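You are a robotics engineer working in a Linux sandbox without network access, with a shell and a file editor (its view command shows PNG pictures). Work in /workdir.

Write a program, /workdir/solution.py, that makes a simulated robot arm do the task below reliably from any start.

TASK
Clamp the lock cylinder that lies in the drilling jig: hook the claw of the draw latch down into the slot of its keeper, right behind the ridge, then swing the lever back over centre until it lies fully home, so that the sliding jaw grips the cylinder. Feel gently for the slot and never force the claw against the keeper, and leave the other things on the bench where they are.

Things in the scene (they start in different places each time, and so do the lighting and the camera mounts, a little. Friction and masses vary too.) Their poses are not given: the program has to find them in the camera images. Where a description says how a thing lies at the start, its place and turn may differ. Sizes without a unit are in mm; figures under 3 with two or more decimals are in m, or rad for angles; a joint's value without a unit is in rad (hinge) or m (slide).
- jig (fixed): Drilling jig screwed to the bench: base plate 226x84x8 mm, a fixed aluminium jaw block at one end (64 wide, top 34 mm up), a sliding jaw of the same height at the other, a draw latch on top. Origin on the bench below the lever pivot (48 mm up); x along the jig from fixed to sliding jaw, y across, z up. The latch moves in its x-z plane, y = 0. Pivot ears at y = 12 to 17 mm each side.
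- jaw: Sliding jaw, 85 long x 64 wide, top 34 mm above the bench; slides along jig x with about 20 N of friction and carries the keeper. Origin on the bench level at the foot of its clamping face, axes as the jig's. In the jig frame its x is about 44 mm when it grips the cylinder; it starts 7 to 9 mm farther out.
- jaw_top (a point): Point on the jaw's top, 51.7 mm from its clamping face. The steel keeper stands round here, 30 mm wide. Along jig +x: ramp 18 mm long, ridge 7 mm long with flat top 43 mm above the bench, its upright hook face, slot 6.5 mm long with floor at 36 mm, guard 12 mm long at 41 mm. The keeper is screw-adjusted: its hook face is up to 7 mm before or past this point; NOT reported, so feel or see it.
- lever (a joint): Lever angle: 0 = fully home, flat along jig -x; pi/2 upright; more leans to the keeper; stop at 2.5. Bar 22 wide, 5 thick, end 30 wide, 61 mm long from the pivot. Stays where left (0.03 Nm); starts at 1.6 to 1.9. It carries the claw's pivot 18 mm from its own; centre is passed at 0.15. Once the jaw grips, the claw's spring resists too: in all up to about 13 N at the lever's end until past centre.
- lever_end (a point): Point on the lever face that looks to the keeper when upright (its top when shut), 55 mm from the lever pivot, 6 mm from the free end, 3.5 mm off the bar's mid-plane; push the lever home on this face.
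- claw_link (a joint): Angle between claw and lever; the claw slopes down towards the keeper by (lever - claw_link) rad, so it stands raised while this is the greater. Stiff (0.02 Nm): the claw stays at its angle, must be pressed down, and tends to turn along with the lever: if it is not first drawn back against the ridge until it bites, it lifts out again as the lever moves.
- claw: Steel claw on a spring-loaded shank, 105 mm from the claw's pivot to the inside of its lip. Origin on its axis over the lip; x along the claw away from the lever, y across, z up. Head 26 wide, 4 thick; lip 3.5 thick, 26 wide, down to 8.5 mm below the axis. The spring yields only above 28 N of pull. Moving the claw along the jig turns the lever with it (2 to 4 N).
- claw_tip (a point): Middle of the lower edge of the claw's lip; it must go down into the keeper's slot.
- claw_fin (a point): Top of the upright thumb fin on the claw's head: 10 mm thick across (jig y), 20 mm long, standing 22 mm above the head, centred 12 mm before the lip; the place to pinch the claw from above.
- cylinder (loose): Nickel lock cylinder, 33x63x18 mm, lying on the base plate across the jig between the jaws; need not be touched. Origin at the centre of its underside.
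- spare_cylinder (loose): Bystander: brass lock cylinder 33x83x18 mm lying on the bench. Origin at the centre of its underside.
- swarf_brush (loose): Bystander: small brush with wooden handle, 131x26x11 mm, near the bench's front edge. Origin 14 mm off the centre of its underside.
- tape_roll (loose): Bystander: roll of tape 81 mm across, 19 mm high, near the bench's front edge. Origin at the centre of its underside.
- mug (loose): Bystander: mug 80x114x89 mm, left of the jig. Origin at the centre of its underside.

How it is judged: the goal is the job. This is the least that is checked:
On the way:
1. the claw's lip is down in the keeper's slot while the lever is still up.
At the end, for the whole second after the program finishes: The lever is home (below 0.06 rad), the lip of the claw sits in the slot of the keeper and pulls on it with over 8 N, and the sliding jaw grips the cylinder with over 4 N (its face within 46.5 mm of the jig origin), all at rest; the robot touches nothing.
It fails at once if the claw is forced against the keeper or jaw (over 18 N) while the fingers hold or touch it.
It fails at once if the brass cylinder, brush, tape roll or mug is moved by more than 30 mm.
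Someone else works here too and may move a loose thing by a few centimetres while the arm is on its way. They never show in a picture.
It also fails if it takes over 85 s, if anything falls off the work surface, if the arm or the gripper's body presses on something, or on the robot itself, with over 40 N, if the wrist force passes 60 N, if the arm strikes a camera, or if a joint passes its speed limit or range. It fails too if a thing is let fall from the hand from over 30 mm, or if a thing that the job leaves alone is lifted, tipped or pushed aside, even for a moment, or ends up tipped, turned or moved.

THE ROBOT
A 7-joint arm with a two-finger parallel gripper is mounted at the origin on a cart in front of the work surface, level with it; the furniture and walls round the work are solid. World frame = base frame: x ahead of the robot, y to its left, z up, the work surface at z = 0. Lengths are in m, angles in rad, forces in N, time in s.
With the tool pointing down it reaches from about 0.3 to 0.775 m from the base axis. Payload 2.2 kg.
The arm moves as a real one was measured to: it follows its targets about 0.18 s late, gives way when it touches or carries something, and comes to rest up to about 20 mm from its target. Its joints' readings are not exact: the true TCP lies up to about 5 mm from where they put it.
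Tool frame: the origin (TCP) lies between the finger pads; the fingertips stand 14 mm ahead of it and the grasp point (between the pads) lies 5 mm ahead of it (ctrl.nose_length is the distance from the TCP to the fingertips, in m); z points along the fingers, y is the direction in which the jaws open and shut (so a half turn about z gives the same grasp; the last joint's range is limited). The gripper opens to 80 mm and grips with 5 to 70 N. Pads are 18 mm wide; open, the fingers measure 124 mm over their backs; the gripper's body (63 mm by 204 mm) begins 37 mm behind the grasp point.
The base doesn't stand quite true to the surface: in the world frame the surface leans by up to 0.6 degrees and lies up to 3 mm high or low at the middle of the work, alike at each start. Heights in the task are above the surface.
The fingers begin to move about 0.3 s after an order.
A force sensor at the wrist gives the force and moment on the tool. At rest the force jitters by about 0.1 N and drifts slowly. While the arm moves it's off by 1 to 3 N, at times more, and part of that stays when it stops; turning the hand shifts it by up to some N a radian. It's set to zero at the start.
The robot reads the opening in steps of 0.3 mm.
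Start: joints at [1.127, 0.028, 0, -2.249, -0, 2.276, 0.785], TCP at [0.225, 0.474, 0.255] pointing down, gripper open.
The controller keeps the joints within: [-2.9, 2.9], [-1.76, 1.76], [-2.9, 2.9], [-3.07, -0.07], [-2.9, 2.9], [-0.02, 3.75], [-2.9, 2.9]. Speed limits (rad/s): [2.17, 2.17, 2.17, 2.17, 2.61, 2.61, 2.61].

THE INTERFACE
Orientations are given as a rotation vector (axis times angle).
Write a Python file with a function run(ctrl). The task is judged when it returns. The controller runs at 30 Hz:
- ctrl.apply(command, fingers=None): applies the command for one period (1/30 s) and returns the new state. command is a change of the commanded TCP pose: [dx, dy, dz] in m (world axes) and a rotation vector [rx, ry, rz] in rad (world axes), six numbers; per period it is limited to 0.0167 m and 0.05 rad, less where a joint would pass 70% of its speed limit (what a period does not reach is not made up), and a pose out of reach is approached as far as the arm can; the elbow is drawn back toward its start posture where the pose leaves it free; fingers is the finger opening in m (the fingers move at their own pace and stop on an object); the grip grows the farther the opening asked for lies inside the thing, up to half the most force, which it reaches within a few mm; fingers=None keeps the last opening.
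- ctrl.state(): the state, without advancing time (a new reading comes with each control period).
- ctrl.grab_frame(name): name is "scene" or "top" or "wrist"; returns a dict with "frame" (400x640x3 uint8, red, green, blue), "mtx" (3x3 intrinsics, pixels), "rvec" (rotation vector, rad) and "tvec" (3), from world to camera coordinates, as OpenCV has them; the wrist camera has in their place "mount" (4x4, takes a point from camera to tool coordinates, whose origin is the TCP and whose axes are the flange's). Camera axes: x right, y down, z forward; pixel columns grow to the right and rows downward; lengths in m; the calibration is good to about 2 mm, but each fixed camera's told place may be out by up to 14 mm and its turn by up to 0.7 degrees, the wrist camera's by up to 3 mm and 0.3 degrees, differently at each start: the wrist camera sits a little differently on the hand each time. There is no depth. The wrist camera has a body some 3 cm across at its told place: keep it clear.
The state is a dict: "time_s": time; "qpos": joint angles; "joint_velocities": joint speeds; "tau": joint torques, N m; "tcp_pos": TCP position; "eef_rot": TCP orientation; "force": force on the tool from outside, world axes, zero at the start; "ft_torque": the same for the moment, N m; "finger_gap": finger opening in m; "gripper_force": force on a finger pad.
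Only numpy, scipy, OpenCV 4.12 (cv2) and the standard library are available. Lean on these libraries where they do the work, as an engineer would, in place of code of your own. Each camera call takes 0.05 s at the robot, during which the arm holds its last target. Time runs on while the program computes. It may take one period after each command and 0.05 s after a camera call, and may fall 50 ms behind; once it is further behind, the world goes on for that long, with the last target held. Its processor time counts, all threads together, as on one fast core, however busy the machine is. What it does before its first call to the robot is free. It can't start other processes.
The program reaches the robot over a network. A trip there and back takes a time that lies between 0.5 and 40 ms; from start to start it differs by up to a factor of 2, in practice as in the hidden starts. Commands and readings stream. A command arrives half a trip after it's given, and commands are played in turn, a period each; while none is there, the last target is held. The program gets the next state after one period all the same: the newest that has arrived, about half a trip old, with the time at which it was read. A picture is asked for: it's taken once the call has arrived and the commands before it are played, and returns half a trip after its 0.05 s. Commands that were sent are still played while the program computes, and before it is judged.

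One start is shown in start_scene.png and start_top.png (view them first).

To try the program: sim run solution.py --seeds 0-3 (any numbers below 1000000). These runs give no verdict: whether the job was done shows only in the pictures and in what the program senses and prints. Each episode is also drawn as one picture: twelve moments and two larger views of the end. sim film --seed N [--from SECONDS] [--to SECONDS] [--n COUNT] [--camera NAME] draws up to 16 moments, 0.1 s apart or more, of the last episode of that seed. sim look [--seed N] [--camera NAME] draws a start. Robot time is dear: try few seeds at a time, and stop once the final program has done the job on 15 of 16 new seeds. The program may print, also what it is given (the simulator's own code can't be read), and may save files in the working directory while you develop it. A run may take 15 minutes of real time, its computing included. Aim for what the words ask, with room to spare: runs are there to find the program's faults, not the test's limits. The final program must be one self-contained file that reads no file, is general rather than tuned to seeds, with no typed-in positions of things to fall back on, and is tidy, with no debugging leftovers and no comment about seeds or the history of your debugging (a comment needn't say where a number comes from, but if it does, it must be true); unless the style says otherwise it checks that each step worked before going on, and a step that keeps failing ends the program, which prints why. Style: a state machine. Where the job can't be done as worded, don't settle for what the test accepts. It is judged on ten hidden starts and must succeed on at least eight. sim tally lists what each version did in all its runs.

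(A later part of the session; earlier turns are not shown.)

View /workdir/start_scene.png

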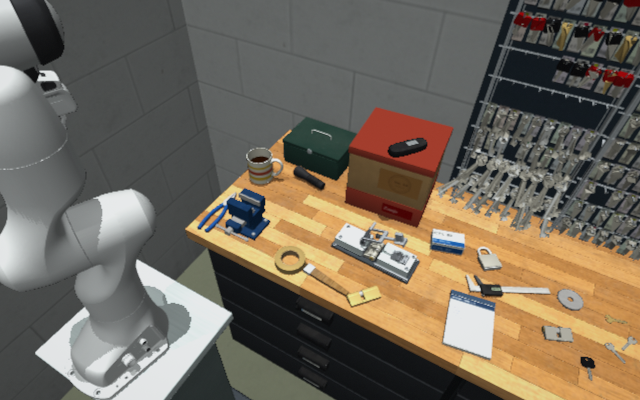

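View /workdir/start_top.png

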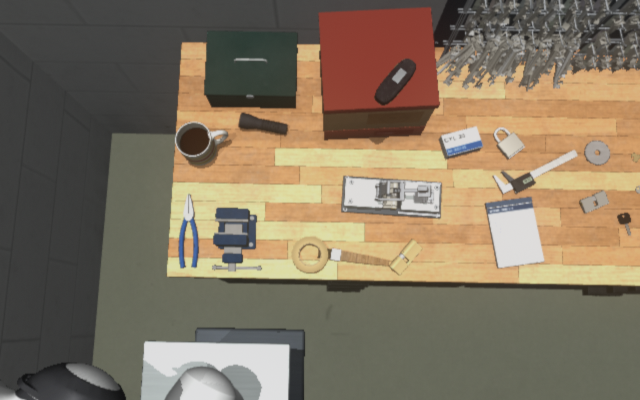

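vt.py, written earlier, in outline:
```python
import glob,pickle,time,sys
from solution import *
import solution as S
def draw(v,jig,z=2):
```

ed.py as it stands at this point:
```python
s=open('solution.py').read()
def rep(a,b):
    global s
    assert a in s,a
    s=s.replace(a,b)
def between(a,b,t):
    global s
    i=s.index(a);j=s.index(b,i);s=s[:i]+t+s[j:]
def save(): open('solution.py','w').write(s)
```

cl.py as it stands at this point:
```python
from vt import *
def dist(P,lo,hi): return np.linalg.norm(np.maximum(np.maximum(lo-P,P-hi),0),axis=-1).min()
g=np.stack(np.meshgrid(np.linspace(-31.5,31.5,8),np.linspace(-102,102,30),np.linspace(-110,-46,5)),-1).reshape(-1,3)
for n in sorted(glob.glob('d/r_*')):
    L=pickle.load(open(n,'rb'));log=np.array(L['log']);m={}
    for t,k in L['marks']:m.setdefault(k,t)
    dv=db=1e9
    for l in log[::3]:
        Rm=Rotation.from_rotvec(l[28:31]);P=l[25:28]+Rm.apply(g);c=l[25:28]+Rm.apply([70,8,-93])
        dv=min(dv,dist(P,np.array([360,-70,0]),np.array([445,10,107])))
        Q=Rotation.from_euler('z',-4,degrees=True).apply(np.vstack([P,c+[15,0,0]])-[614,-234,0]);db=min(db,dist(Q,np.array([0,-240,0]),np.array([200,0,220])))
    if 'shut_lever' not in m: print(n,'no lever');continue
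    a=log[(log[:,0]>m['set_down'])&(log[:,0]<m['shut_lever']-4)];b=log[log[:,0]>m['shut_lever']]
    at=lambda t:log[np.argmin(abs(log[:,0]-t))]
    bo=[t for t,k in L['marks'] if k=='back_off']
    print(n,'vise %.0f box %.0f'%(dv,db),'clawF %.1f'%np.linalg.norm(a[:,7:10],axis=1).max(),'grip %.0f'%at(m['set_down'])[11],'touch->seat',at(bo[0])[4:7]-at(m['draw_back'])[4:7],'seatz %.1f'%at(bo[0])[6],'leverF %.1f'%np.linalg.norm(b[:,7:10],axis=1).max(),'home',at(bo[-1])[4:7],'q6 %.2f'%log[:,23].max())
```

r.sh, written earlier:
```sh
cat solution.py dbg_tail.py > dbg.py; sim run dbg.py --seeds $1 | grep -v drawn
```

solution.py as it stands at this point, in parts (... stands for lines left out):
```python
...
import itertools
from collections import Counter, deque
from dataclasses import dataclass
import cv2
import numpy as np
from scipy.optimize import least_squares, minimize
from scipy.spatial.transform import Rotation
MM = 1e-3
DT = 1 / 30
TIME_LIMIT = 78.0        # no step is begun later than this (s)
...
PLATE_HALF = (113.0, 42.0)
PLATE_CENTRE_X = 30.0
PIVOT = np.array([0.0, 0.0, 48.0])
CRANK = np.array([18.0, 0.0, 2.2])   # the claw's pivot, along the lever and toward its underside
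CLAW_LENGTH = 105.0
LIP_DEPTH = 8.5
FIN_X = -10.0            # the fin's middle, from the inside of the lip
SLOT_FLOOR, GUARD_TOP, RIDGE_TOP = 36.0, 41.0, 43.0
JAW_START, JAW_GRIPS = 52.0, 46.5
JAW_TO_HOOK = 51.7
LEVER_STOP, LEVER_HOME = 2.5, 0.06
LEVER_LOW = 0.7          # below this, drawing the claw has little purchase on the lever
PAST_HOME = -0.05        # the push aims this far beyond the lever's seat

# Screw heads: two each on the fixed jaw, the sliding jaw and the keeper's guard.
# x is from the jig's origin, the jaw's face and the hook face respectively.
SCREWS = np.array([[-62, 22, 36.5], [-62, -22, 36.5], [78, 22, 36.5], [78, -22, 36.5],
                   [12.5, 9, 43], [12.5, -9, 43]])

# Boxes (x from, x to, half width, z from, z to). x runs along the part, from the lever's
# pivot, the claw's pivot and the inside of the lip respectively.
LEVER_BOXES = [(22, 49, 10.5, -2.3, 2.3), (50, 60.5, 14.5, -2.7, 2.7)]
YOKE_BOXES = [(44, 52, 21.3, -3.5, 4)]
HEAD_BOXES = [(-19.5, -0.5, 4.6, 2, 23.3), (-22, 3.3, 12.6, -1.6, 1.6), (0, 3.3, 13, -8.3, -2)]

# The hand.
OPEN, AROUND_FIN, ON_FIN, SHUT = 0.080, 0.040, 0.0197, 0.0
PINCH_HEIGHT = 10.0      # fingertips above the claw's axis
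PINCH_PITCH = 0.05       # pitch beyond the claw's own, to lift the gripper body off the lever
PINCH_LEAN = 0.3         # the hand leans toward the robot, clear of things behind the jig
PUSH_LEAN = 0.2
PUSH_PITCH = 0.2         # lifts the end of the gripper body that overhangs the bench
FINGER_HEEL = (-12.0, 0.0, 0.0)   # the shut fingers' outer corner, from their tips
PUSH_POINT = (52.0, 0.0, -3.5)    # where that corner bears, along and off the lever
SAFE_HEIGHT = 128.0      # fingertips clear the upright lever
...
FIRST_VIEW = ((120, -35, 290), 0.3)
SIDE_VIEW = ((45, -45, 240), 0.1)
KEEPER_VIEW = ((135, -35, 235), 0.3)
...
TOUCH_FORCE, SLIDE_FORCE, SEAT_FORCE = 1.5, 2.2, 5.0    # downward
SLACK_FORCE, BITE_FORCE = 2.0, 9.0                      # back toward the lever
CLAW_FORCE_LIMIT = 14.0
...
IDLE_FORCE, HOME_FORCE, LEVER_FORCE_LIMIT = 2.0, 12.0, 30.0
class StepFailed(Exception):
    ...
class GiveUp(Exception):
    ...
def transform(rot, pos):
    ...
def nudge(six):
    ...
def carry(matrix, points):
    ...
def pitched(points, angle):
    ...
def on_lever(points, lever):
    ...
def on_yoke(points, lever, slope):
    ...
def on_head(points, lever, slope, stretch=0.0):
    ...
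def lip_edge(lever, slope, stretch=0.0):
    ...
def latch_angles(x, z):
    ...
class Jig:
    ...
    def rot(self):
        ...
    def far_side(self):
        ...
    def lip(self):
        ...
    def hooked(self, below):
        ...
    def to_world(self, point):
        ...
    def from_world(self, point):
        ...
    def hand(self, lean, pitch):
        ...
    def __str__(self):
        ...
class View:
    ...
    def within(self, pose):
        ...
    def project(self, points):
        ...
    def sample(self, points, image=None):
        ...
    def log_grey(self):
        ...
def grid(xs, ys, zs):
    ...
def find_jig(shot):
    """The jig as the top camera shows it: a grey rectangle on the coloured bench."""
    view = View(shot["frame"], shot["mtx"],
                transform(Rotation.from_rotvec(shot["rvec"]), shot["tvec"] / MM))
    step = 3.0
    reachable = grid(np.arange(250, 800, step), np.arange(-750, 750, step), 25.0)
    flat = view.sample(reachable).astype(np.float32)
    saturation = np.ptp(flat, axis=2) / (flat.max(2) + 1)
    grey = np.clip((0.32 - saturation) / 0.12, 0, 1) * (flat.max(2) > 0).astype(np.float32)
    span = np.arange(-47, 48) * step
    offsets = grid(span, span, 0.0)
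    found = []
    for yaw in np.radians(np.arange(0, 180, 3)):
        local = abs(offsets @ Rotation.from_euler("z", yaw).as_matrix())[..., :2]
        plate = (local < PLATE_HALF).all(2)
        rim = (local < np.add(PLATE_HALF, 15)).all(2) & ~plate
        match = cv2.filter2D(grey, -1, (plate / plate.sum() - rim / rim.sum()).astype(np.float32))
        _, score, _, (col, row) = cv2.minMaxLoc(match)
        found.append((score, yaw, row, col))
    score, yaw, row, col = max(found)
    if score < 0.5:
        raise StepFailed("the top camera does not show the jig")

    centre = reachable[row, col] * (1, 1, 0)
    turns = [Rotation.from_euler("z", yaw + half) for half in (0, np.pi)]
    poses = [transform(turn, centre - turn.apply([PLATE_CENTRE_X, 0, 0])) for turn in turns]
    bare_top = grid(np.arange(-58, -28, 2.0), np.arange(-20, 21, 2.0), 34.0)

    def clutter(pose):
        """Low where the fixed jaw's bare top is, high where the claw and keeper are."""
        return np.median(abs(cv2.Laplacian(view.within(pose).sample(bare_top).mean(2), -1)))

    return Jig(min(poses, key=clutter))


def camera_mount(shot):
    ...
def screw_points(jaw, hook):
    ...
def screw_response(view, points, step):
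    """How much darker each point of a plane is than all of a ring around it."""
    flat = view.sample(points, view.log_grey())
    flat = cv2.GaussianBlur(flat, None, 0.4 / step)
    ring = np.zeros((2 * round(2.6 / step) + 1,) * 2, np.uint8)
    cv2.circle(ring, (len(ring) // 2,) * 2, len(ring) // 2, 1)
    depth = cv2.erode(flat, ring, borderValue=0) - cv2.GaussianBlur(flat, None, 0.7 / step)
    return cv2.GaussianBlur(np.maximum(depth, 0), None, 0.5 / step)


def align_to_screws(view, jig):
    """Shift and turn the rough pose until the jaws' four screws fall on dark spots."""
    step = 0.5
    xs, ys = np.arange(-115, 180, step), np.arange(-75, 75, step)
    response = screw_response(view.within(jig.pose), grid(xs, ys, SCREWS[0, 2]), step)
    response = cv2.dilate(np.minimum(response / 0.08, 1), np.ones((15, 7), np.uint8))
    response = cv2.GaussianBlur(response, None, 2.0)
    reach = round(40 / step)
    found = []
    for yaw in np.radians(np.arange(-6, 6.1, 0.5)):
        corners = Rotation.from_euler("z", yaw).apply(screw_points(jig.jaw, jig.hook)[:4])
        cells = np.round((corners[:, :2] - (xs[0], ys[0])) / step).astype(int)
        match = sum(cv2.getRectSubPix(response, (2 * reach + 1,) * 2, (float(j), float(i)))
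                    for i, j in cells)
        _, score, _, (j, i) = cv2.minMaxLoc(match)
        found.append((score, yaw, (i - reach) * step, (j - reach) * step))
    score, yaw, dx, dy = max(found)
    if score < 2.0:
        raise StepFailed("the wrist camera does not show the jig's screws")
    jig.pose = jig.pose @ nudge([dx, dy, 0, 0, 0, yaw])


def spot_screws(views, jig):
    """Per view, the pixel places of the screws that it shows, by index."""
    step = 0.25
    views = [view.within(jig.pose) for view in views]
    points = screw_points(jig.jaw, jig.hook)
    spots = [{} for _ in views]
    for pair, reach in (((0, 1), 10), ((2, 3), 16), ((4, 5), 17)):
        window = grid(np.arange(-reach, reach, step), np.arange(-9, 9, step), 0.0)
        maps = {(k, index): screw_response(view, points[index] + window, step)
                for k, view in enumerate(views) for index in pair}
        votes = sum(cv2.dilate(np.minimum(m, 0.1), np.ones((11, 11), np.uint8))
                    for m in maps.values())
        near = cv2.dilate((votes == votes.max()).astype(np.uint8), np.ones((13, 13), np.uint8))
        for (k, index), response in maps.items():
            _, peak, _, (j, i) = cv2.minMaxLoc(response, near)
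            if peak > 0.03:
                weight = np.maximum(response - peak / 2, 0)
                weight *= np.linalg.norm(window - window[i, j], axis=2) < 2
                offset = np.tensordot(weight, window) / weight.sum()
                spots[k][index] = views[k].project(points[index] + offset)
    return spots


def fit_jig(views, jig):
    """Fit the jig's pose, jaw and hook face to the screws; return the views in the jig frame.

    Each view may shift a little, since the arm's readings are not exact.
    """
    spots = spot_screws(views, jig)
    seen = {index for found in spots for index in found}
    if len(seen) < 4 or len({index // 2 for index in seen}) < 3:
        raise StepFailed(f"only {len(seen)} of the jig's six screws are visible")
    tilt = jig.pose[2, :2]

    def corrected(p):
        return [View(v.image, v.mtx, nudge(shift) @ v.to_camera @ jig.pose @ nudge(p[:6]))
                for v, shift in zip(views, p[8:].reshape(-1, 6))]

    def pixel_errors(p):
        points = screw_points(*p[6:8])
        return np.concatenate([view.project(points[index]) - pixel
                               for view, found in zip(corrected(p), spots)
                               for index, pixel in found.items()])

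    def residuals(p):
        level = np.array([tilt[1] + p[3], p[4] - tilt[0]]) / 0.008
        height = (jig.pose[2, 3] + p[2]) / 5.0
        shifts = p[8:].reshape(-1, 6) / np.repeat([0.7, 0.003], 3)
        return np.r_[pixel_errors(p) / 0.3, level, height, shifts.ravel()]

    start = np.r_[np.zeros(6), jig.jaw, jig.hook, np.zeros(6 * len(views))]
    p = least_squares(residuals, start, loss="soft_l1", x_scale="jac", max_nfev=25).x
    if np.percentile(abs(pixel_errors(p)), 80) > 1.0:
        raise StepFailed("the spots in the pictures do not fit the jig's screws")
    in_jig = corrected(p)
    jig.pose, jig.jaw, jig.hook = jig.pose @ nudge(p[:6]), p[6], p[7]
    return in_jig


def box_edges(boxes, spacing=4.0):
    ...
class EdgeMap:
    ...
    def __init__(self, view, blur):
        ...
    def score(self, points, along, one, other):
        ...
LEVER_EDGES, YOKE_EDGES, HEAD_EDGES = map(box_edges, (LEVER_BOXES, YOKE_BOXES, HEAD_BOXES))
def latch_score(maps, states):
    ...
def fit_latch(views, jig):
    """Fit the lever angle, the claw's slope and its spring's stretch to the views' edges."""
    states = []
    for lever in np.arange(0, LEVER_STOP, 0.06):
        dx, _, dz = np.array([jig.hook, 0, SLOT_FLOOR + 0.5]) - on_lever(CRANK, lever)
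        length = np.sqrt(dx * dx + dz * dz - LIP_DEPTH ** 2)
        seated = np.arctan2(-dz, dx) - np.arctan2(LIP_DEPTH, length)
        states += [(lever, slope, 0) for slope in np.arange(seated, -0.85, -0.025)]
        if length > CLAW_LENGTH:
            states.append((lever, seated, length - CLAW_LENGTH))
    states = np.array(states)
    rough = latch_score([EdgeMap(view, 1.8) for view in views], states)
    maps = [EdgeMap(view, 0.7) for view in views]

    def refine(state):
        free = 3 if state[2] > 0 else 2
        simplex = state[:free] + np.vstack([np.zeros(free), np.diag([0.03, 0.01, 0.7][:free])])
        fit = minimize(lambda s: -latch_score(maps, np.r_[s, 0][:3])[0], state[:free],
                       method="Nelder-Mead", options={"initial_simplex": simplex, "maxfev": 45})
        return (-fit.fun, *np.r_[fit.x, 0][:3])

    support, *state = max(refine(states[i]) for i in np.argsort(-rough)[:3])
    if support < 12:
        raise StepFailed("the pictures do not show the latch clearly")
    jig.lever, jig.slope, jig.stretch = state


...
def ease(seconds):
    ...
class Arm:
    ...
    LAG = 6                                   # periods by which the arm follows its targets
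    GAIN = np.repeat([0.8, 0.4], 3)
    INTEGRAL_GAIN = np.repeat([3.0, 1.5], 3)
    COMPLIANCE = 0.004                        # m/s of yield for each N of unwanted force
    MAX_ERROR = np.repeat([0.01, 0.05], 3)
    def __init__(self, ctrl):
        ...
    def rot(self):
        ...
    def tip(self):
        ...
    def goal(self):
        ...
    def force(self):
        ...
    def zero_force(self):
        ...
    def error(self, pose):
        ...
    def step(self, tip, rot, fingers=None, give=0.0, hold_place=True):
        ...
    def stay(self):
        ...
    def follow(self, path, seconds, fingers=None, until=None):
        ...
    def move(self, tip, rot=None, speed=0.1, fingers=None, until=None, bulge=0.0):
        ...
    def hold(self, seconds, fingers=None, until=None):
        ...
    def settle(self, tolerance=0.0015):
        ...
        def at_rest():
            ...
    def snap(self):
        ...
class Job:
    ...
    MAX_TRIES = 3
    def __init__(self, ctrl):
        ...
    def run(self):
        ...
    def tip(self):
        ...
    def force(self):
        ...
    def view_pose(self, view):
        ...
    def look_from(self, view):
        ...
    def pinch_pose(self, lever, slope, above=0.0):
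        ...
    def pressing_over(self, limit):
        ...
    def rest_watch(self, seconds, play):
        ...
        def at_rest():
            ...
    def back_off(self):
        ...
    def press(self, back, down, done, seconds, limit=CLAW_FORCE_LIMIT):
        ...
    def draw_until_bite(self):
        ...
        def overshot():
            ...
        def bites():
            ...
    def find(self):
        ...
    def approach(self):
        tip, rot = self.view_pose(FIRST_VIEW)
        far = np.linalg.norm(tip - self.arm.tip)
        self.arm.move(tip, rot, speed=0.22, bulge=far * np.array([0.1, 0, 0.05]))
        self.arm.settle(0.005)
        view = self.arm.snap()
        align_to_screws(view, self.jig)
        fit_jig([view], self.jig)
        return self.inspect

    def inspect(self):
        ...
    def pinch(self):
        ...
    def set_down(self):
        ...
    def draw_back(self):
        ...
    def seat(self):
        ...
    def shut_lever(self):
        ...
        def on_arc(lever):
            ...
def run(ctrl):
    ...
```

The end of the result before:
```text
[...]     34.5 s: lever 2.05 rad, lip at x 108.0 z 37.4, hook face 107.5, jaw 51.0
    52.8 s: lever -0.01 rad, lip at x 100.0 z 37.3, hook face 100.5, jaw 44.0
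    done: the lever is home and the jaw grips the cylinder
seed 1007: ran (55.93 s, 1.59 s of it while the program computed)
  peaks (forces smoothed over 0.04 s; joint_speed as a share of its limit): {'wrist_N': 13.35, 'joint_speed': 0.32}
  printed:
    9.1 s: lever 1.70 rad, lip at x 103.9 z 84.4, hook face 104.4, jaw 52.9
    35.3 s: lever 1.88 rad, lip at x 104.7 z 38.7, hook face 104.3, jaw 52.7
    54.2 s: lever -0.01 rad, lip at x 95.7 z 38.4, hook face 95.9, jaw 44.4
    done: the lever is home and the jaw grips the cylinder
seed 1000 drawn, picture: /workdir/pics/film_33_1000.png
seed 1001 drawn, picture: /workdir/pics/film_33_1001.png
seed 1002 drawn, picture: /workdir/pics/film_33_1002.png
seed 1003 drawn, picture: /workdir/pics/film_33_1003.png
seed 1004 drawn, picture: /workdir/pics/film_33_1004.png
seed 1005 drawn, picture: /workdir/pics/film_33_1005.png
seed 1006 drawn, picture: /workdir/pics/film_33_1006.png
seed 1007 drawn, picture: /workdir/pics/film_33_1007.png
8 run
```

```bash
cd /workdir; cat solution.py > dbg2.py; cat >> dbg2.py <<'E'

def run(ctrl):
    import pickle
    j=Job(ctrl);j.find();out=[];p=j.jig.pose.copy()
    tip,rot=j.view_pose(FIRST_VIEW);far=np.linalg.norm(tip-j.arm.tip)
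    j.arm.move(tip,rot,speed=.22,bulge=far*np.array([.1,0,.05]));j.arm.settle(.005);v=j.arm.snap();out.append((v.image,v.mtx,v.to_camera))
    for w in(KEEPER_VIEW,SIDE_VIEW):
        v=j.look_from(w);out.append((v.image,v.mtx,v.to_camera))
    pickle.dump((p,out),open('/workdir/d/v_%d_%d.pkl'%(p[0,3],-p[1,3]),'wb'));print(p[:3,3])
E
sim run dbg2.py --seeds 1001,1003 | grep -A1 printed; cat > vt5.py <<'E'
from vt import *
rows=[]
for n in sorted(glob.glob('d/v_*')):
  p,out=pickle.load(open(n,'rb'))
  for s in out[:2]:
    v=View(*s).within(p);g=grid(np.arange(-100,170,.33),np.arange(-60,60,.33),36.5);r=screw_response(v,g,.33)
    rows.append(np.hstack([v.sample(g).transpose(1,0,2)[...,::-1],np.dstack([np.clip(r.T*3000,0,255).astype('uint8')]*3)]))
cv2.imwrite('m.png',np.vstack(rows))
E
python3 vt5.py
```

View /workdir/m.png

```text
  printed:
    [ 250. -411.    0.]
--
  printed:
    [ 531.8641461  -237.16434314    0.        ]
```

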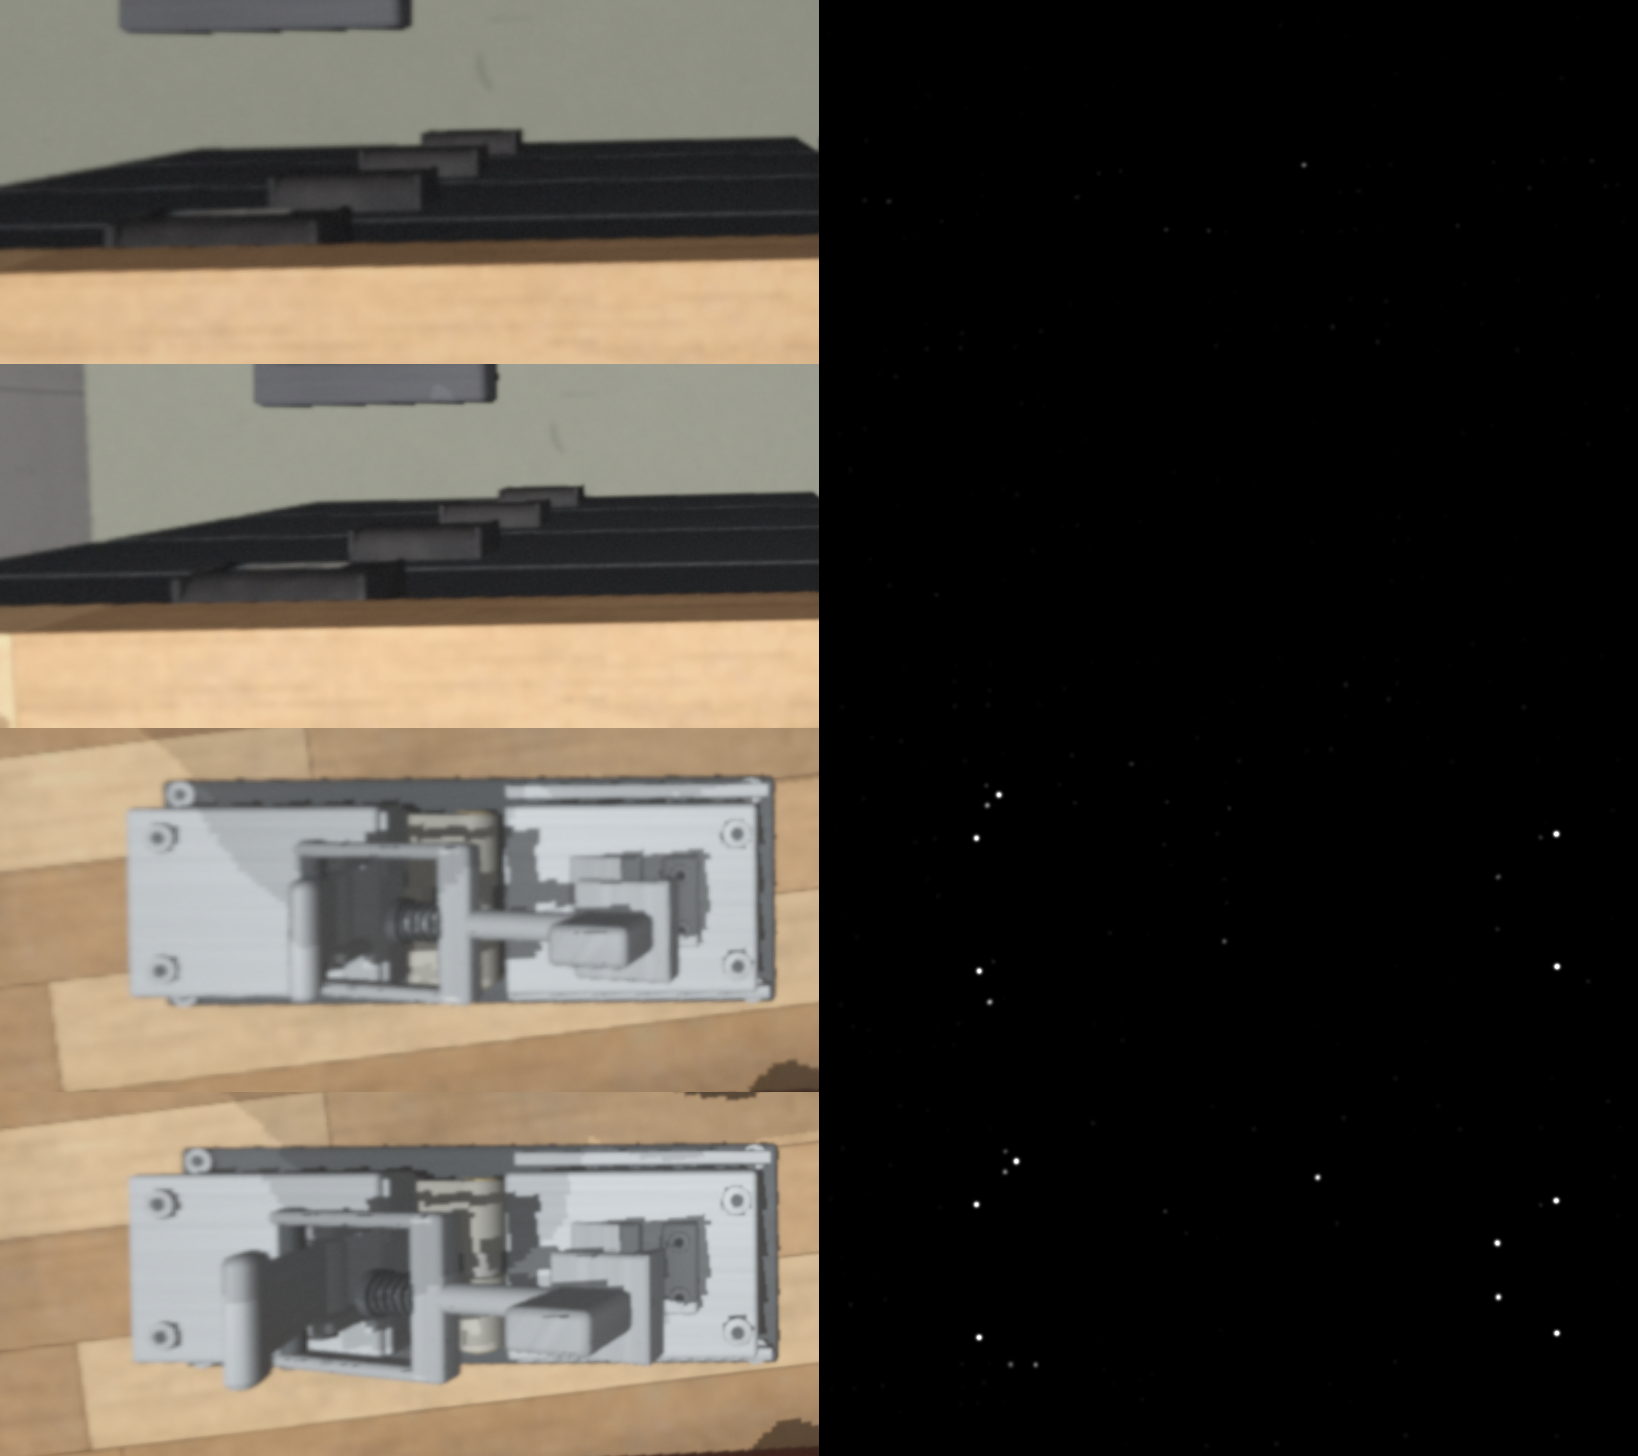

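```bash
cd /workdir; python3 - <<'E'
from ed import *
rep("""        match = cv2.filter2D(grey, -1, (plate / plate.sum() - rim / rim.sum()).astype(np.float32))
""","""        kernel = (plate / plate.sum() - rim / rim.sum()).astype(np.float32)
        match = cv2.filter2D(grey, -1, kernel, borderType=cv2.BORDER_REPLICATE)
""")
rep("def fit_jig(views, jig):","def fit_jig(views, jig, needed=(FIXED_JAW, SLIDING_JAW, GUARD)):")
rep("""    if len(seen) < 4 or len({index // 2 for index in seen}) < 3:
        raise StepFailed(f"only {len(seen)} of the jig's six screws are visible")""","""    if len(seen) <= len(needed) or any(seen.isdisjoint(pair) for pair in needed):
        raise StepFailed(f"only {len(seen)} of the jig's six screws are visible")""")
rep("(((0, 1), 10), ((2, 3), 16), ((4, 5), 17))","((FIXED_JAW, 10), (SLIDING_JAW, 16), (GUARD, 17))")
rep("[12.5, -9, 43]])\n","[12.5, -9, 43]])\nFIXED_JAW, SLIDING_JAW, GUARD = (0, 1), (2, 3), (4, 5)\n")
rep("        return np.r_[pixel_errors(p) / 0.3, level, height, shifts.ravel()]","        travel = (p[6:8] - (jig.jaw, jig.hook)) / 30.0\n        return np.r_[pixel_errors(p) / 0.3, level, height, travel, shifts.ravel()]")
rep("fit_jig([view], self.jig)","fit_jig([view], self.jig, needed=(FIXED_JAW, SLIDING_JAW))")
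save()
E
for s in 1001 $(seq 240 289); do sim look --seed $s --camera top; done | head -1; sleep 1
cat > vt6.py <<'E'
from vt import *
t=pickle.load(open('d/e0.pkl','rb'))['top'];src=open('solution.py').read()
src=src.replace("        found.append((score, yaw, row, col))","        found.append((score, yaw, row, col));MM_.append(match)").replace("    if score < 0.5:","    M=np.max(MM_,0);MM_.clear();cv2.circle(M,(col,row),35,0,-1);O.append((score,M.max(),*reachable[np.unravel_index(M.argmax(),M.shape)][:2],*reachable[row,col][:2]))\n    if score<0:")
G={'__name__':'solution','MM_':[],'O':[]};exec(src,G);N=[n for n in sorted(glob.glob('pics/look_*')) if not n.endswith(('_7.png','_8.png'))]
y=[G['find_jig'](dict(t,frame=cv2.imread(n)[...,::-1].copy())).pose[1,0] for n in N];O=np.array(G['O']);print(len(N),max(y))
I=np.argsort(O[:,0]-O[:,1])[:6]
for i in I:print(N[i],O[i])
print(O[:,1].max());cv2.imwrite('m.png',np.hstack([cv2.imread(N[i]) for i in I[:2]]))
E
python3 vt6.py; python3 - <<'E'
from vt import *
p,out=pickle.load(open(glob.glob('d/v_531*')[0],'rb'));j=Jig(p);v=View(*out[0]);align_to_screws(v,j);fit_jig([v],j,needed=(FIXED_JAW,SLIDING_JAW));print(j.jaw,j.hook,j.pose[:3,3]);fit_latch(fit_jig([View(*o) for o in out[1:]],j),j);print(j,j.pose[:3,3])
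E
```

View /workdir/m.png

```text
picture: /workdir/pics/look_73.png
121 -0.9135454576426008
pics/look_73.png [   0.65    0.52  751.    -39.    541.   -225.  ]
pics/look_95.png [   0.79    0.57  760.    -48.    523.   -267.  ]
pics/look_18.png [   0.77    0.55  769.    -60.    514.   -264.  ]
pics/look_108.png [   0.87    0.55  763.    -60.    523.   -315.  ]
pics/look_53.png [   0.85    0.53  736.    -45.    529.   -273.  ]
pics/look_77.png [   0.77    0.45  442.   -636.    523.   -201.  ]
0.5852468013763428
51.75739802121988 103.7 [ 531.07 -250.95   -0.96]
lever 1.89 rad, lip at x 107.0 z 86.4, hook face 98.2, jaw 51.6 [ 531.99 -250.78   -0.32]
```

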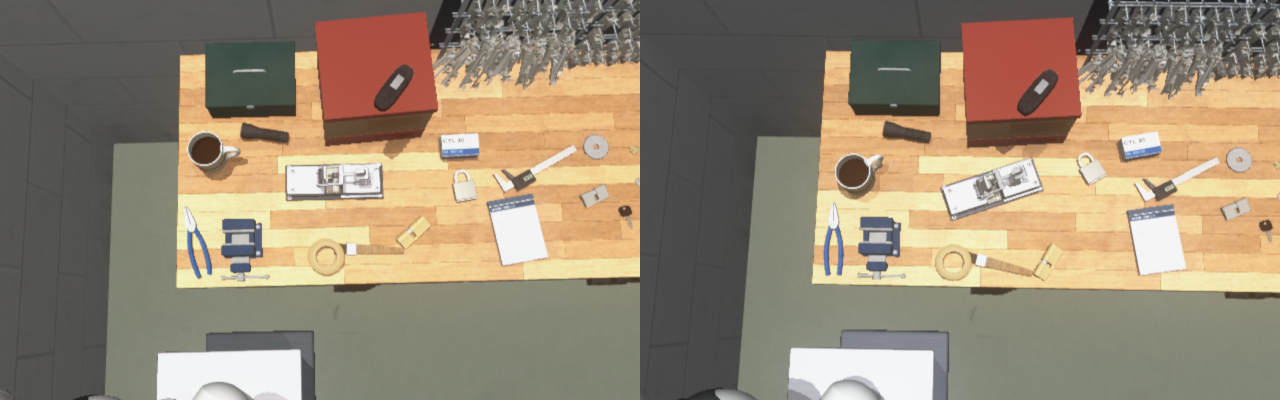

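```bash
cd /workdir; python3 - <<'E'
from ed import *
rep("    grey = np.clip((0.32 - saturation) / 0.12, 0, 1) * (flat.max(2) > 0).astype(np.float32)\n","    grey = np.clip((0.24 - saturation) / 0.12, 0, 1) * np.clip(flat.max(2) / 120, 0, 1)\n")
rep("a grey rectangle on the coloured bench","a light grey rectangle on the coloured bench")
rep("if score < 0.5:","if score < 0.45:");save()
E
sed -i 's/score < 0.5:/score < 0.45:/' vt6.py; python3 vt6.py; rm d/r_*; sh r.sh 1001,261; python3 cl.py; sim film --seed 261 --from 16 --to 27 --n 6 --camera wrist
```

```text
121 -0.9135454576426008
pics/look_53.png [   0.71    0.45  457.   -624.    529.   -276.  ]
pics/look_59.png [   0.72    0.44  442.   -639.    511.   -201.  ]
pics/look_20.png [   0.76    0.45  472.   -633.    532.   -300.  ]
pics/look_115.png [   0.76    0.45  457.   -615.    478.   -216.  ]
pics/look_57.png [   0.77    0.45  400.   -651.    481.   -390.  ]
pics/look_108.png [   0.76    0.43  442.   -648.    523.   -315.  ]
0.47829464077949524
seed 1001: ran (53.45 s, 1.62 s of it while the program computed)
  peaks (forces smoothed over 0.04 s; joint_speed as a share of its limit): {'wrist_N': 13.57, 'joint_speed': 0.28}
  printed:
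      support 0.0 slope -0.275 stretch 0.0 [ 528.7 -217.1   -0.6] [ -0.32  -0.02 -91.16]
    9.7 s: lever 1.76 rad, lip at x 104.6 z 86.4, hook face 101.2, jaw 52.2
      support 0.0 slope 0.183 stretch 0.3 [ 528.7 -217.4   -0.2] [ -0.4    0.32 -91.17]
    34.0 s: lever 1.67 rad, lip at x 101.6 z 38.6, hook face 100.9, jaw 51.7
      support 0.0 slope -0.008 stretch 6.2 [ 528.6 -217.3   -0.2] [ -0.68   0.38 -91.18]
    51.7 s: lever -0.01 rad, lip at x 93.3 z 38.1, hook face 93.6, jaw 44.3
    DONE
    /workdir/d/r_530_220.pkl find@0.1 approach@0.1 inspect@6.0 pinch@9.7 set_down@16.5 draw_back@21.7 seat@23.6 back_off@27.2 inspect@30.4 shut_lever@34.0 back_off@46.0 inspect@48.1
seed 261: ran (52.87 s, 1.64 s of it while the program computed)
  peaks (forces smoothed over 0.04 s; joint_speed as a share of its limit): {'wrist_N': 14.69, 'joint_speed': 0.29}
  printed:
      support 0.0 slope -0.397 stretch 0.0 [ 507.8 -259.5   -1.2] [ -0.59   0.51 -71.89]
    10.1 s: lever 1.86 rad, lip at x 103.2 z 98.7, hook face 97.3, jaw 51.7
      support 0.0 slope 0.183 stretch 0.0 [ 508.  -259.3   -1.5] [ -0.43   0.59 -71.9 ]
    35.5 s: lever 1.50 rad, lip at x 98.2 z 38.4, hook face 97.6, jaw 51.9
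      support 0.0 slope -0.009 stretch 2.4 [ 507.9 -260.    -0.6] [ -0.73   0.7  -71.93]
    51.1 s: lever -0.01 rad, lip at x 89.5 z 38.1, hook face 89.4, jaw 43.8
    DONE
    /workdir/d/r_510_260.pkl find@0.1 approach@0.1 inspect@6.4 pinch@10.1 set_down@17.0 draw_back@22.4 seat@25.3 back_off@28.2 inspect@31.3 shut_lever@35.5 back_off@45.8 inspect@47.6
2 run
d/r_510_260.pkl vise 68 box 20 clawF 8.5 grip 15 touch->seat [-4.6   0.06 -4.7 ] seatz 55.3 leverF 15.0 home [-40.79  -0.14  54.54] q6 3.13
d/r_530_220.pkl vise 47 box 18 clawF 8.4 grip 11 touch->seat [-4.29 -0.41 -4.75] seatz 56.2 leverF 13.6 home [-40.29  -0.33  53.33] q6 3.06
picture: /workdir/pics/part_1_261.png
```

```bash
cd /workdir; sed -i 's/if score < 0.45:/if score < 0.55:/' solution.py; sim run solution.py --seeds 2000-2007 | grep -v drawn
```

View /workdir/pics/part_1_261.png

```text
seed 2000: ran (10.2 s, 0.32 s of it while the program computed)
  peaks (forces smoothed over 0.04 s; joint_speed as a share of its limit): {'wrist_N': 0.66, 'joint_speed': 0.27}
  printed:
    approach: the wrist camera does not show the jig's screws
    approach: the wrist camera does not show the jig's screws
    approach: the wrist camera does not show the jig's screws
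    stopped: the step 'approach' keeps failing
seed 2001: ran (52.33 s, 1.66 s of it while the program computed)
  peaks (forces smoothed over 0.04 s; joint_speed as a share of its limit): {'wrist_N': 13.28, 'joint_speed': 0.23}
  printed:
    8.6 s: lever 1.82 rad, lip at x 107.3 z 73.9, hook face 100.2, jaw 53.4
    34.2 s: lever 1.62 rad, lip at x 100.3 z 38.3, hook face 99.8, jaw 53.1
    50.6 s: lever -0.01 rad, lip at x 90.9 z 38.5, hook face 91.2, jaw 44.5
    done: the lever is home and the jaw grips the cylinder
seed 2002: ran (53.16 s, 1.6 s of it while the program computed)
  peaks (forces smoothed over 0.04 s; joint_speed as a share of its limit): {'wrist_N': 13.54, 'joint_speed': 0.27}
  printed:
    8.8 s: lever 1.88 rad, lip at x 108.1 z 77.8, hook face 98.8, jaw 53.6
    33.9 s: lever 1.54 rad, lip at x 98.8 z 38.3, hook face 98.3, jaw 53.1
    51.4 s: lever -0.01 rad, lip at x 89.6 z 38.6, hook face 89.9, jaw 44.6
    done: the lever is home and the jaw grips the cylinder
seed 2003: ran (55.33 s, 1.61 s of it while the program computed)
  peaks (forces smoothed over 0.04 s; joint_speed as a share of its limit): {'wrist_N': 13.07, 'joint_speed': 0.56}
  printed:
    10.4 s: lever 1.69 rad, lip at x 96.4 z 108.4, hook face 102.9, jaw 52.0
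    36.0 s: lever 1.81 rad, lip at x 103.6 z 37.9, hook face 102.9, jaw 52.0
    53.6 s: lever -0.01 rad, lip at x 94.9 z 38.1, hook face 95.2, jaw 44.2
    done: the lever is home and the jaw grips the cylinder
seed 2004: ran (53.68 s, 1.62 s of it while the program computed)
  peaks (forces smoothed over 0.04 s; joint_speed as a share of its limit): {'wrist_N': 13.85, 'joint_speed': 0.29}
  printed:
    9.9 s: lever 1.67 rad, lip at x 98.1 z 103.5, hook face 107.5, jaw 53.0
    34.7 s: lever 2.02 rad, lip at x 107.6 z 38.1, hook face 106.9, jaw 52.2
    51.9 s: lever -0.01 rad, lip at x 98.5 z 37.7, hook face 98.9, jaw 44.2
    done: the lever is home and the jaw grips the cylinder
seed 2005: ran (52.11 s, 1.65 s of it while the program computed)
  peaks (forces smoothed over 0.04 s; joint_speed as a share of its limit): {'wrist_N': 13.61, 'joint_speed': 0.71}
  printed:
    8.3 s: lever 1.67 rad, lip at x 101.7 z 91.8, hook face 101.1, jaw 52.2
    33.0 s: lever 1.67 rad, lip at x 101.6 z 38.1, hook face 101.0, jaw 52.2
    50.4 s: lever -0.00 rad, lip at x 93.0 z 38.6, hook face 93.2, jaw 44.4
    done: the lever is home and the jaw grips the cylinder
seed 2006: ran (56.17 s, 1.66 s of it while the program computed)
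  peaks (forces smoothed over 0.04 s; joint_speed as a share of its limit): {'wrist_N': 12.49, 'joint_speed': 0.29}
  printed:
    10.4 s: lever 1.89 rad, lip at x 105.6 z 91.8, hook face 96.9, jaw 52.0
    37.0 s: lever 1.50 rad, lip at x 98.3 z 38.3, hook face 97.2, jaw 51.8
    54.4 s: lever -0.00 rad, lip at x 89.8 z 37.7, hook face 89.9, jaw 44.4
    done: the lever is home and the jaw grips the cylinder
seed 2007: ran (51.13 s, 1.63 s of it while the program computed)
  peaks (forces smoothed over 0.04 s; joint_speed as a share of its limit): {'wrist_N': 13.79, 'joint_speed': 0.25}
  printed:
    9.6 s: lever 1.81 rad, lip at x 106.5 z 80.8, hook face 99.8, jaw 53.1
    33.6 s: lever 1.64 rad, lip at x 101.1 z 38.3, hook face 100.9, jaw 53.4
    49.4 s: lever -0.01 rad, lip at x 92.3 z 38.9, hook face 92.4, jaw 44.9
    done: the lever is home and the jaw grips the cylinder
8 run
```

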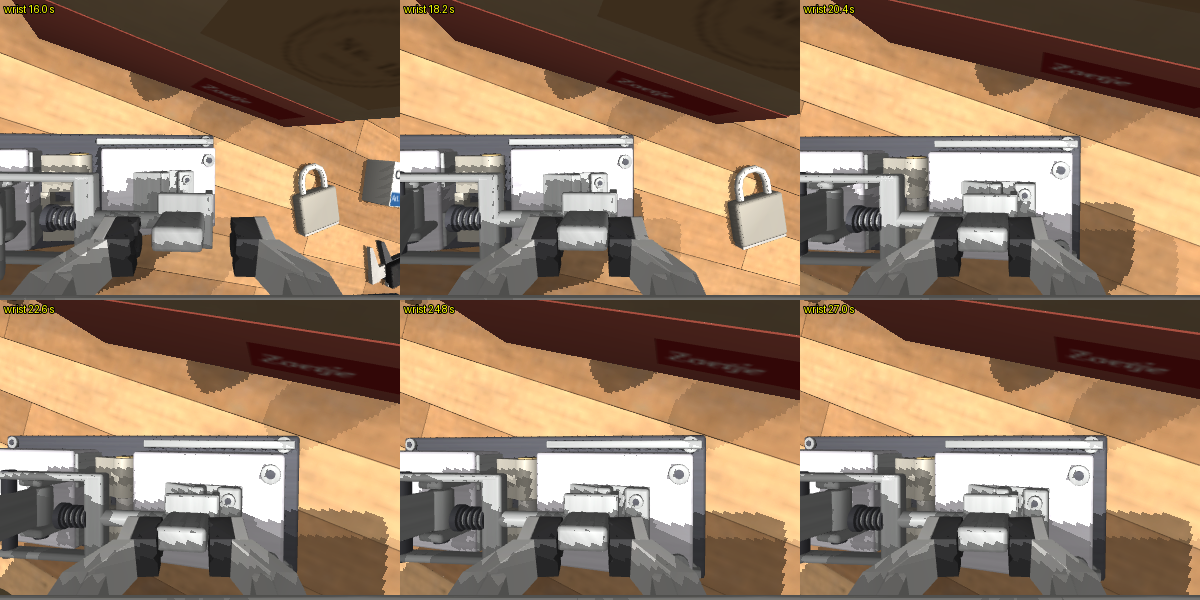

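```bash
cd /workdir; rm d/v_*; (cat solution.py; sed -n '/^def run(ctrl):$/h; /import pickle/,$p' dbg2.py | sed '1i def run(ctrl):') > dbg3.py; sim run dbg3.py --seeds 2000 | grep -A3 printed; python3 vt5.py; python3 - <<'E'
import cv2,subprocess,numpy as np
p=subprocess.check_output('sim look --seed 2000 --camera top',shell=True).split()[-1].decode()
a=cv2.imread('m.png');b=cv2.resize(cv2.imread(p),(a.shape[1],a.shape[1]*400//640));cv2.imwrite('m.png',np.vstack([a,b[200:800]]))
E
```

View /workdir/m.png

```text
  printed:
    [ 463.1358539  -240.16434314    0.        ]
seed 2000 drawn, picture: /workdir/pics/film_46_2000.png
1 run
```

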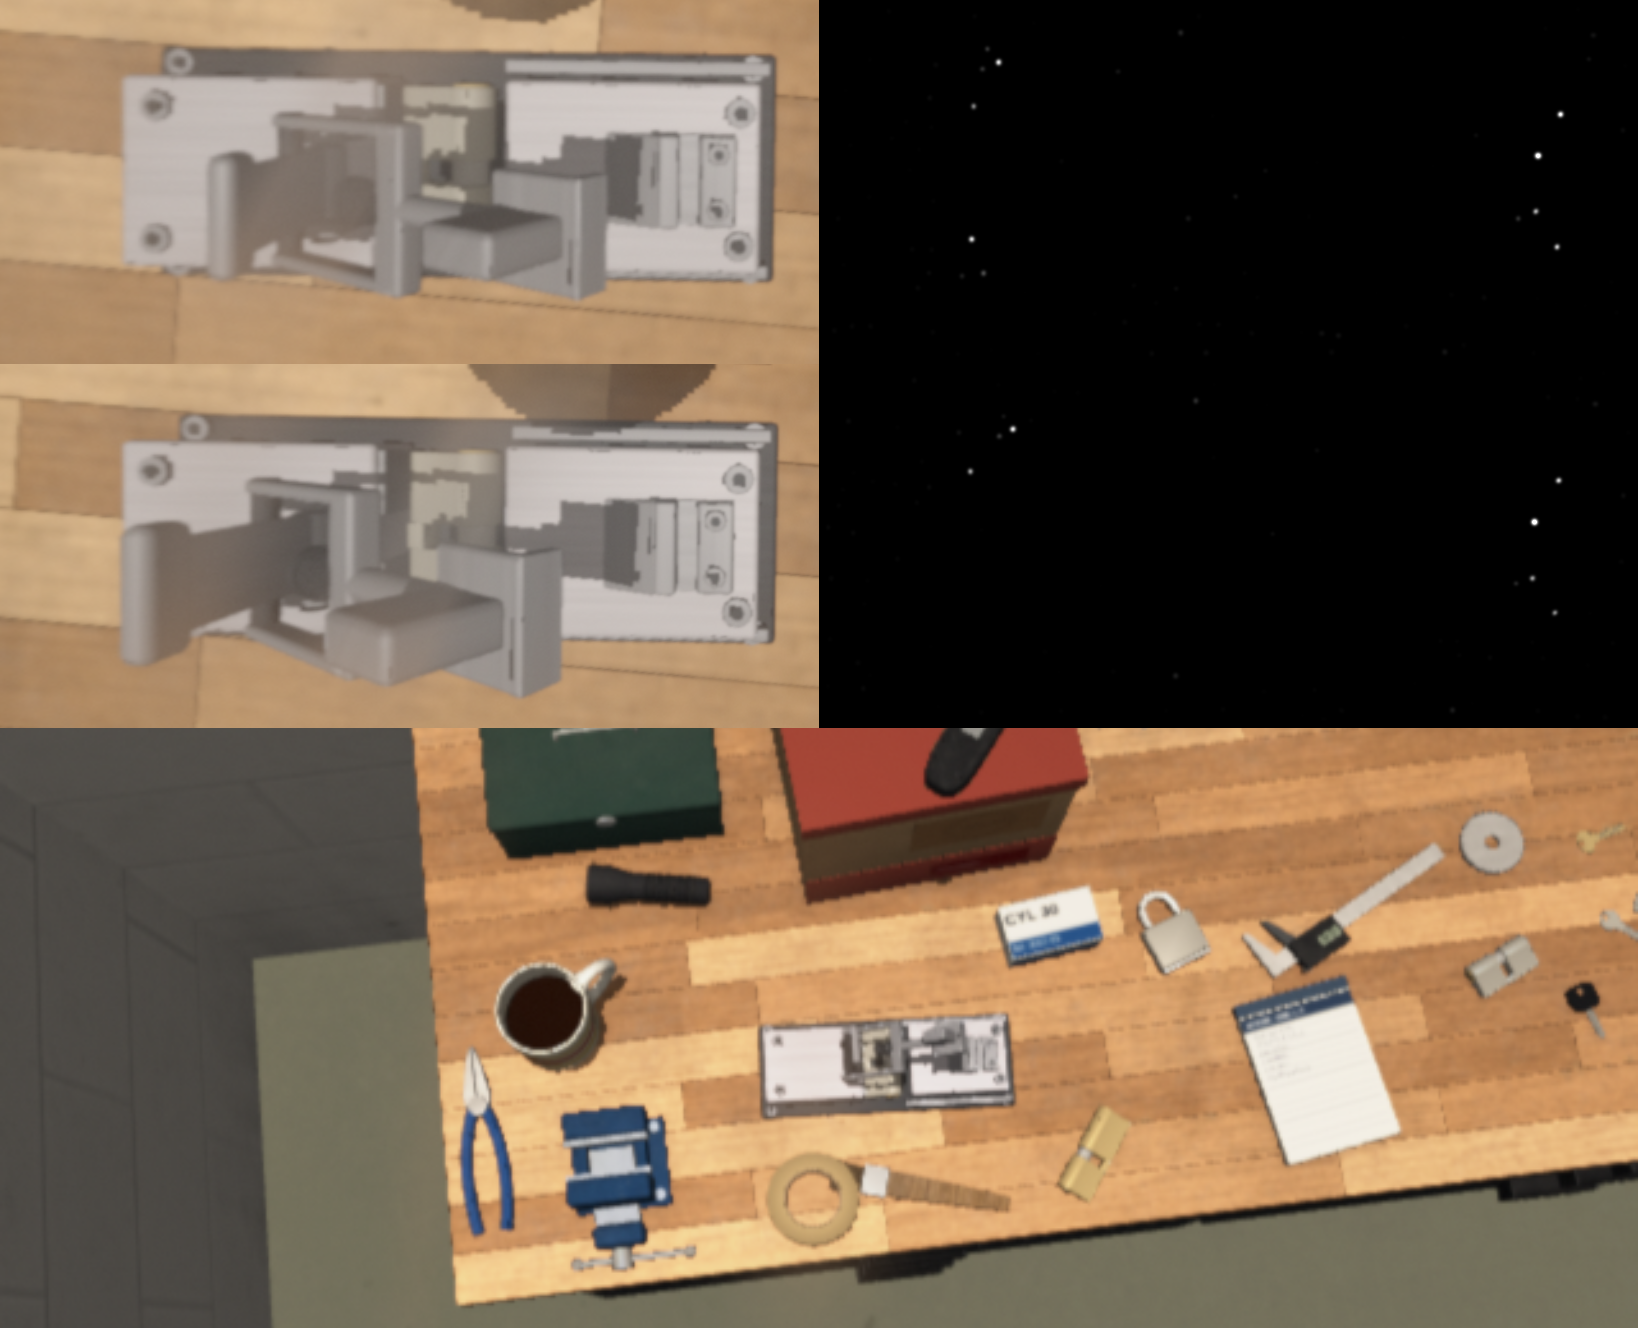

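```bash
cd /workdir; cat > vt7.py <<'E'
from vt import *
src=open('solution.py').read()
src=src.replace("        _, score, _, (j, i) = cv2.minMaxLoc(match)\n","        _, score, _, (j, i) = cv2.minMaxLoc(match);MM_.append(match)\n").replace("    score, yaw, dx, dy = max(found)\n","    score, yaw, dx, dy = max(found);M=np.max(MM_,0);MM_.clear();cv2.circle(M,(int(dy/step)+reach,int(dx/step)+reach),25,0,-1);print('align %.2f/%.2f'%(score,M.max()),end=' ')\n").replace("    if support <","    print('sup %.0f'%support,end=' ')\n    if support <")
G={'__name__':'solution','MM_':[]};exec(src,G);V=G['View'];rng=np.random.default_rng(0)
D=[pickle.load(open(n,'rb')) for n in glob.glob('d/v_*')]
for n in glob.glob('d/r_*'):
    L=pickle.load(open(n,'rb'));D.append((L['fits'][0][1]['pose']@nudge([12,-9,0,0,0,.03]),[s[:3] for s in L['snaps']]))
for n in glob.glob('d/e2_*'):
    top,w0,W,*_=pickle.load(open(n,'rb'));D.append((find_jig(top).pose,[(lambda v:(v.image,v.mtx,v.to_camera))(mk(*W[i])) for i in(2,2,1)]))
for p,out in D:
  for haze in(0,.3,.5):
    vs=[V(np.clip(o[0]*(1-haze)+haze*np.array([190,160,140])+rng.normal(0,1.5*(haze>0),o[0].shape),0,255).astype('uint8'),*o[1:]) for o in out];j=G['Jig'](p.copy());print(haze,end=' ')
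    try:
        G['align_to_screws'](vs[0],j);G['fit_jig'](vs[:1],j,needed=((0,1),(2,3)))
        for k in range(1,len(vs),2):print([len(s) for s in G['spot_screws'](vs[k:k+2],j)],end='');G['fit_latch'](G['fit_jig'](vs[k:k+2],j),j);print(np.r_[j.lever,j.lip[[0,2]],j.hook,j.jaw].round(2),end=' ')
        print()
    except G['StepFailed'] as e:print(e)
E
OMP_NUM_THREADS=1 python3 vt7.py; python3 - <<'E'
from ed import *
rep("np.minimum(response / 0.08, 1)","np.minimum(response / 0.03, 1)")
rep("if peak > 0.03:","if peak > 0.015:");rep("np.minimum(m, 0.1)","np.minimum(m, 0.06)")
rep("    flat = cv2.GaussianBlur(flat, None, 0.4 / step)\n","")
rep("cv2.GaussianBlur(flat, None, 0.7 / step)","cv2.GaussianBlur(flat, None, 0.6 / step)")
save()
E
echo; OMP_NUM_THREADS=1 python3 vt7.py
```

```text
0 align 1.73/1.14 the wrist camera does not show the jig's screws
0.3 align 1.09/0.72 the wrist camera does not show the jig's screws
0.5 align 0.68/0.47 the wrist camera does not show the jig's screws
0 align 2.94/1.62 [6, 4]sup 53 [  1.86 103.17  98.71  97.33  51.67] [5, 5]sup 49 [ 1.5  98.2  38.31 97.56 51.85] [6, 6]sup 47 [-0.01 89.39 37.96 89.4  43.78] 
0.3 align 1.83/1.01 the wrist camera does not show the jig's screws
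0.5 align 1.29/0.71 the wrist camera does not show the jig's screws
0 align 3.88/1.95 [5, 5]sup 47 [  1.76 104.63  86.5  101.2   52.19] [5, 5]sup 45 [  1.67 101.67  38.59 100.94  51.73] [6, 6]sup 45 [-0.01 93.27 38.12 93.55 44.32] 
0.3 align 3.00/1.58 [5, 5]sup 39 [  1.76 104.61  86.52 101.17  52.17] [5, 5]sup 38 [  1.67 101.59  38.59 100.91  51.7 ] [6, 6]sup 39 [-0.01 93.26 38.07 93.55 44.32] 
0.5 align 2.00/1.05 the wrist camera does not show the jig's screws
0 align 2.81/1.18 [6, 5]sup 47 [  1.84 106.46  84.39 100.32  51.99] 
0.3 align 1.66/0.75 the wrist camera does not show the jig's screws
0.5 align 1.04/0.49 the wrist camera does not show the jig's screws
0 align 3.06/1.95 [5, 6]sup 54 [  1.79 100.57 102.42 109.78  52.53] 
0.3 align 1.96/1.30 the wrist camera does not show the jig's screws
0.5 align 1.29/0.87 the wrist camera does not show the jig's screws
0 align 3.67/1.89 [5, 5]sup 50 [  1.77  99.01 105.88  97.75  53.02] 
0.3 align 2.22/1.16 [5, 5]sup 41 [  1.77  98.99 105.88  97.74  53.02] 
0.5 align 1.46/0.74 the wrist camera does not show the jig's screws
0 align 2.65/1.36 [6, 6]sup 55 [  1.8  104.9   88.35 105.87  51.59] 
0.3 align 1.62/0.84 the wrist camera does not show the jig's screws
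0.5 align 1.12/0.58 the wrist camera does not show the jig's screws
0 align 3.26/1.72 [6, 6]sup 49 [  1.73  96.14 110.58 101.89  52.41] 
0.3 align 2.03/1.07 [6, 6]sup 39 [  1.73  96.15 110.57 101.91  52.43] 
0.5 align 1.32/0.70 the wrist camera does not show the jig's screws

0 align 3.35/2.05 [5, 4]sup 38 [  1.72  92.56 117.38 112.77  54.77] 
0.3 align 2.74/1.64 [4, 4]sup 30 [  1.72  92.6  117.41 112.37  54.5 ] 
0.5 align 1.73/1.49 the wrist camera does not show the jig's screws
0 align 3.94/2.22 [6, 5]sup 49 [  1.88 103.32  98.99  98.03  52.5 ] [5, 5]sup 49 [ 1.5  98.18 38.28 97.57 51.85] [6, 6]sup 47 [-0.01 89.54 38.35 89.42 43.79] 
0.3 align 3.91/2.12 [6, 4]sup 44 [  1.86 103.16  98.72  97.37  51.66] [5, 5]sup 41 [ 1.5  98.13 37.96 97.6  51.87] [6, 6]sup 40 [-0.01 89.49 38.18 89.41 43.81] 
0.5 align 3.84/1.97 [6, 4]sup 36 [  1.86 103.1   98.84  97.28  51.59] [5, 5]sup 35 [ 1.5  98.14 38.16 97.5  51.78] [6, 6]sup 33 [-0.01 89.33 38.05 89.36 43.73] 
0 align 3.97/2.04 [6, 5]sup 41 [  1.77 104.6   87.49 101.86  52.87] [5, 5]sup 45 [  1.67 101.69  38.68 100.97  51.76] [6, 6]sup 45 [-0.01 93.28 38.12 93.54 44.32] 
0.3 align 3.94/2.02 [6, 5]sup 34 [  1.77 104.64  87.41 101.86  52.87] [5, 5]sup 38 [  1.67 101.62  38.67 100.93  51.73] [6, 6]sup 39 [-0.01 93.27 38.09 93.54 44.32] 
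0.5 align 3.91/1.96 [6, 5]sup 28 [  1.77 104.54  87.71 101.87  52.88] [5, 5]sup 32 [  1.67 101.6   38.64 100.96  51.76] [6, 6]sup 33 [-0.01 93.21 38.12 93.49 44.27] 
0 align 3.91/1.94 [6, 5]sup 47 [  1.84 106.46  84.25 100.28  51.86] 
0.3 align 3.26/1.43 [6, 5]sup 39 [  1.84 106.48  84.27 100.29  51.9 ] 
0.5 align 2.71/1.16 [6, 5]sup 32 [  1.84 106.42  84.51 100.27  51.85] 
0 align 3.59/2.01 [6, 6]sup 53 [  1.78 100.4  102.67 110.45  53.33] 
0.3 align 3.32/1.98 [6, 6]sup 44 [  1.78 100.36 102.68 110.32  53.22] 
0.5 align 3.08/1.96 [5, 6]sup 36 [  1.79 100.58 102.39 109.81  52.57] 
0 align 3.93/2.55 [5, 6]sup 51 [  1.77  99.07 105.68  97.79  53.03] 
0.3 align 3.90/1.96 [5, 6]sup 42 [  1.77  99.03 105.75  97.77  53.01] 
0.5 align 3.84/1.91 [5, 5]sup 34 [  1.77  98.96 105.98  97.73  52.99] 
0 align 3.88/1.96 [6, 6]sup 55 [  1.8  104.9   88.34 105.87  51.6 ] 
0.3 align 3.65/1.94 [6, 6]sup 46 [  1.8  104.93  88.27 105.84  51.56] 
0.5 align 3.08/1.64 [6, 6]sup 38 [  1.8  104.93  88.25 105.89  51.63] 
0 align 3.95/1.98 [6, 6]sup 49 [  1.73  96.13 110.6  101.93  52.43] 
0.3 align 3.92/1.97 [6, 6]sup 39 [  1.73  96.12 110.63 101.92  52.43] 
0.5 align 3.76/1.94 [6, 6]sup 31 [  1.73  96.16 110.54 101.93  52.42]
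```

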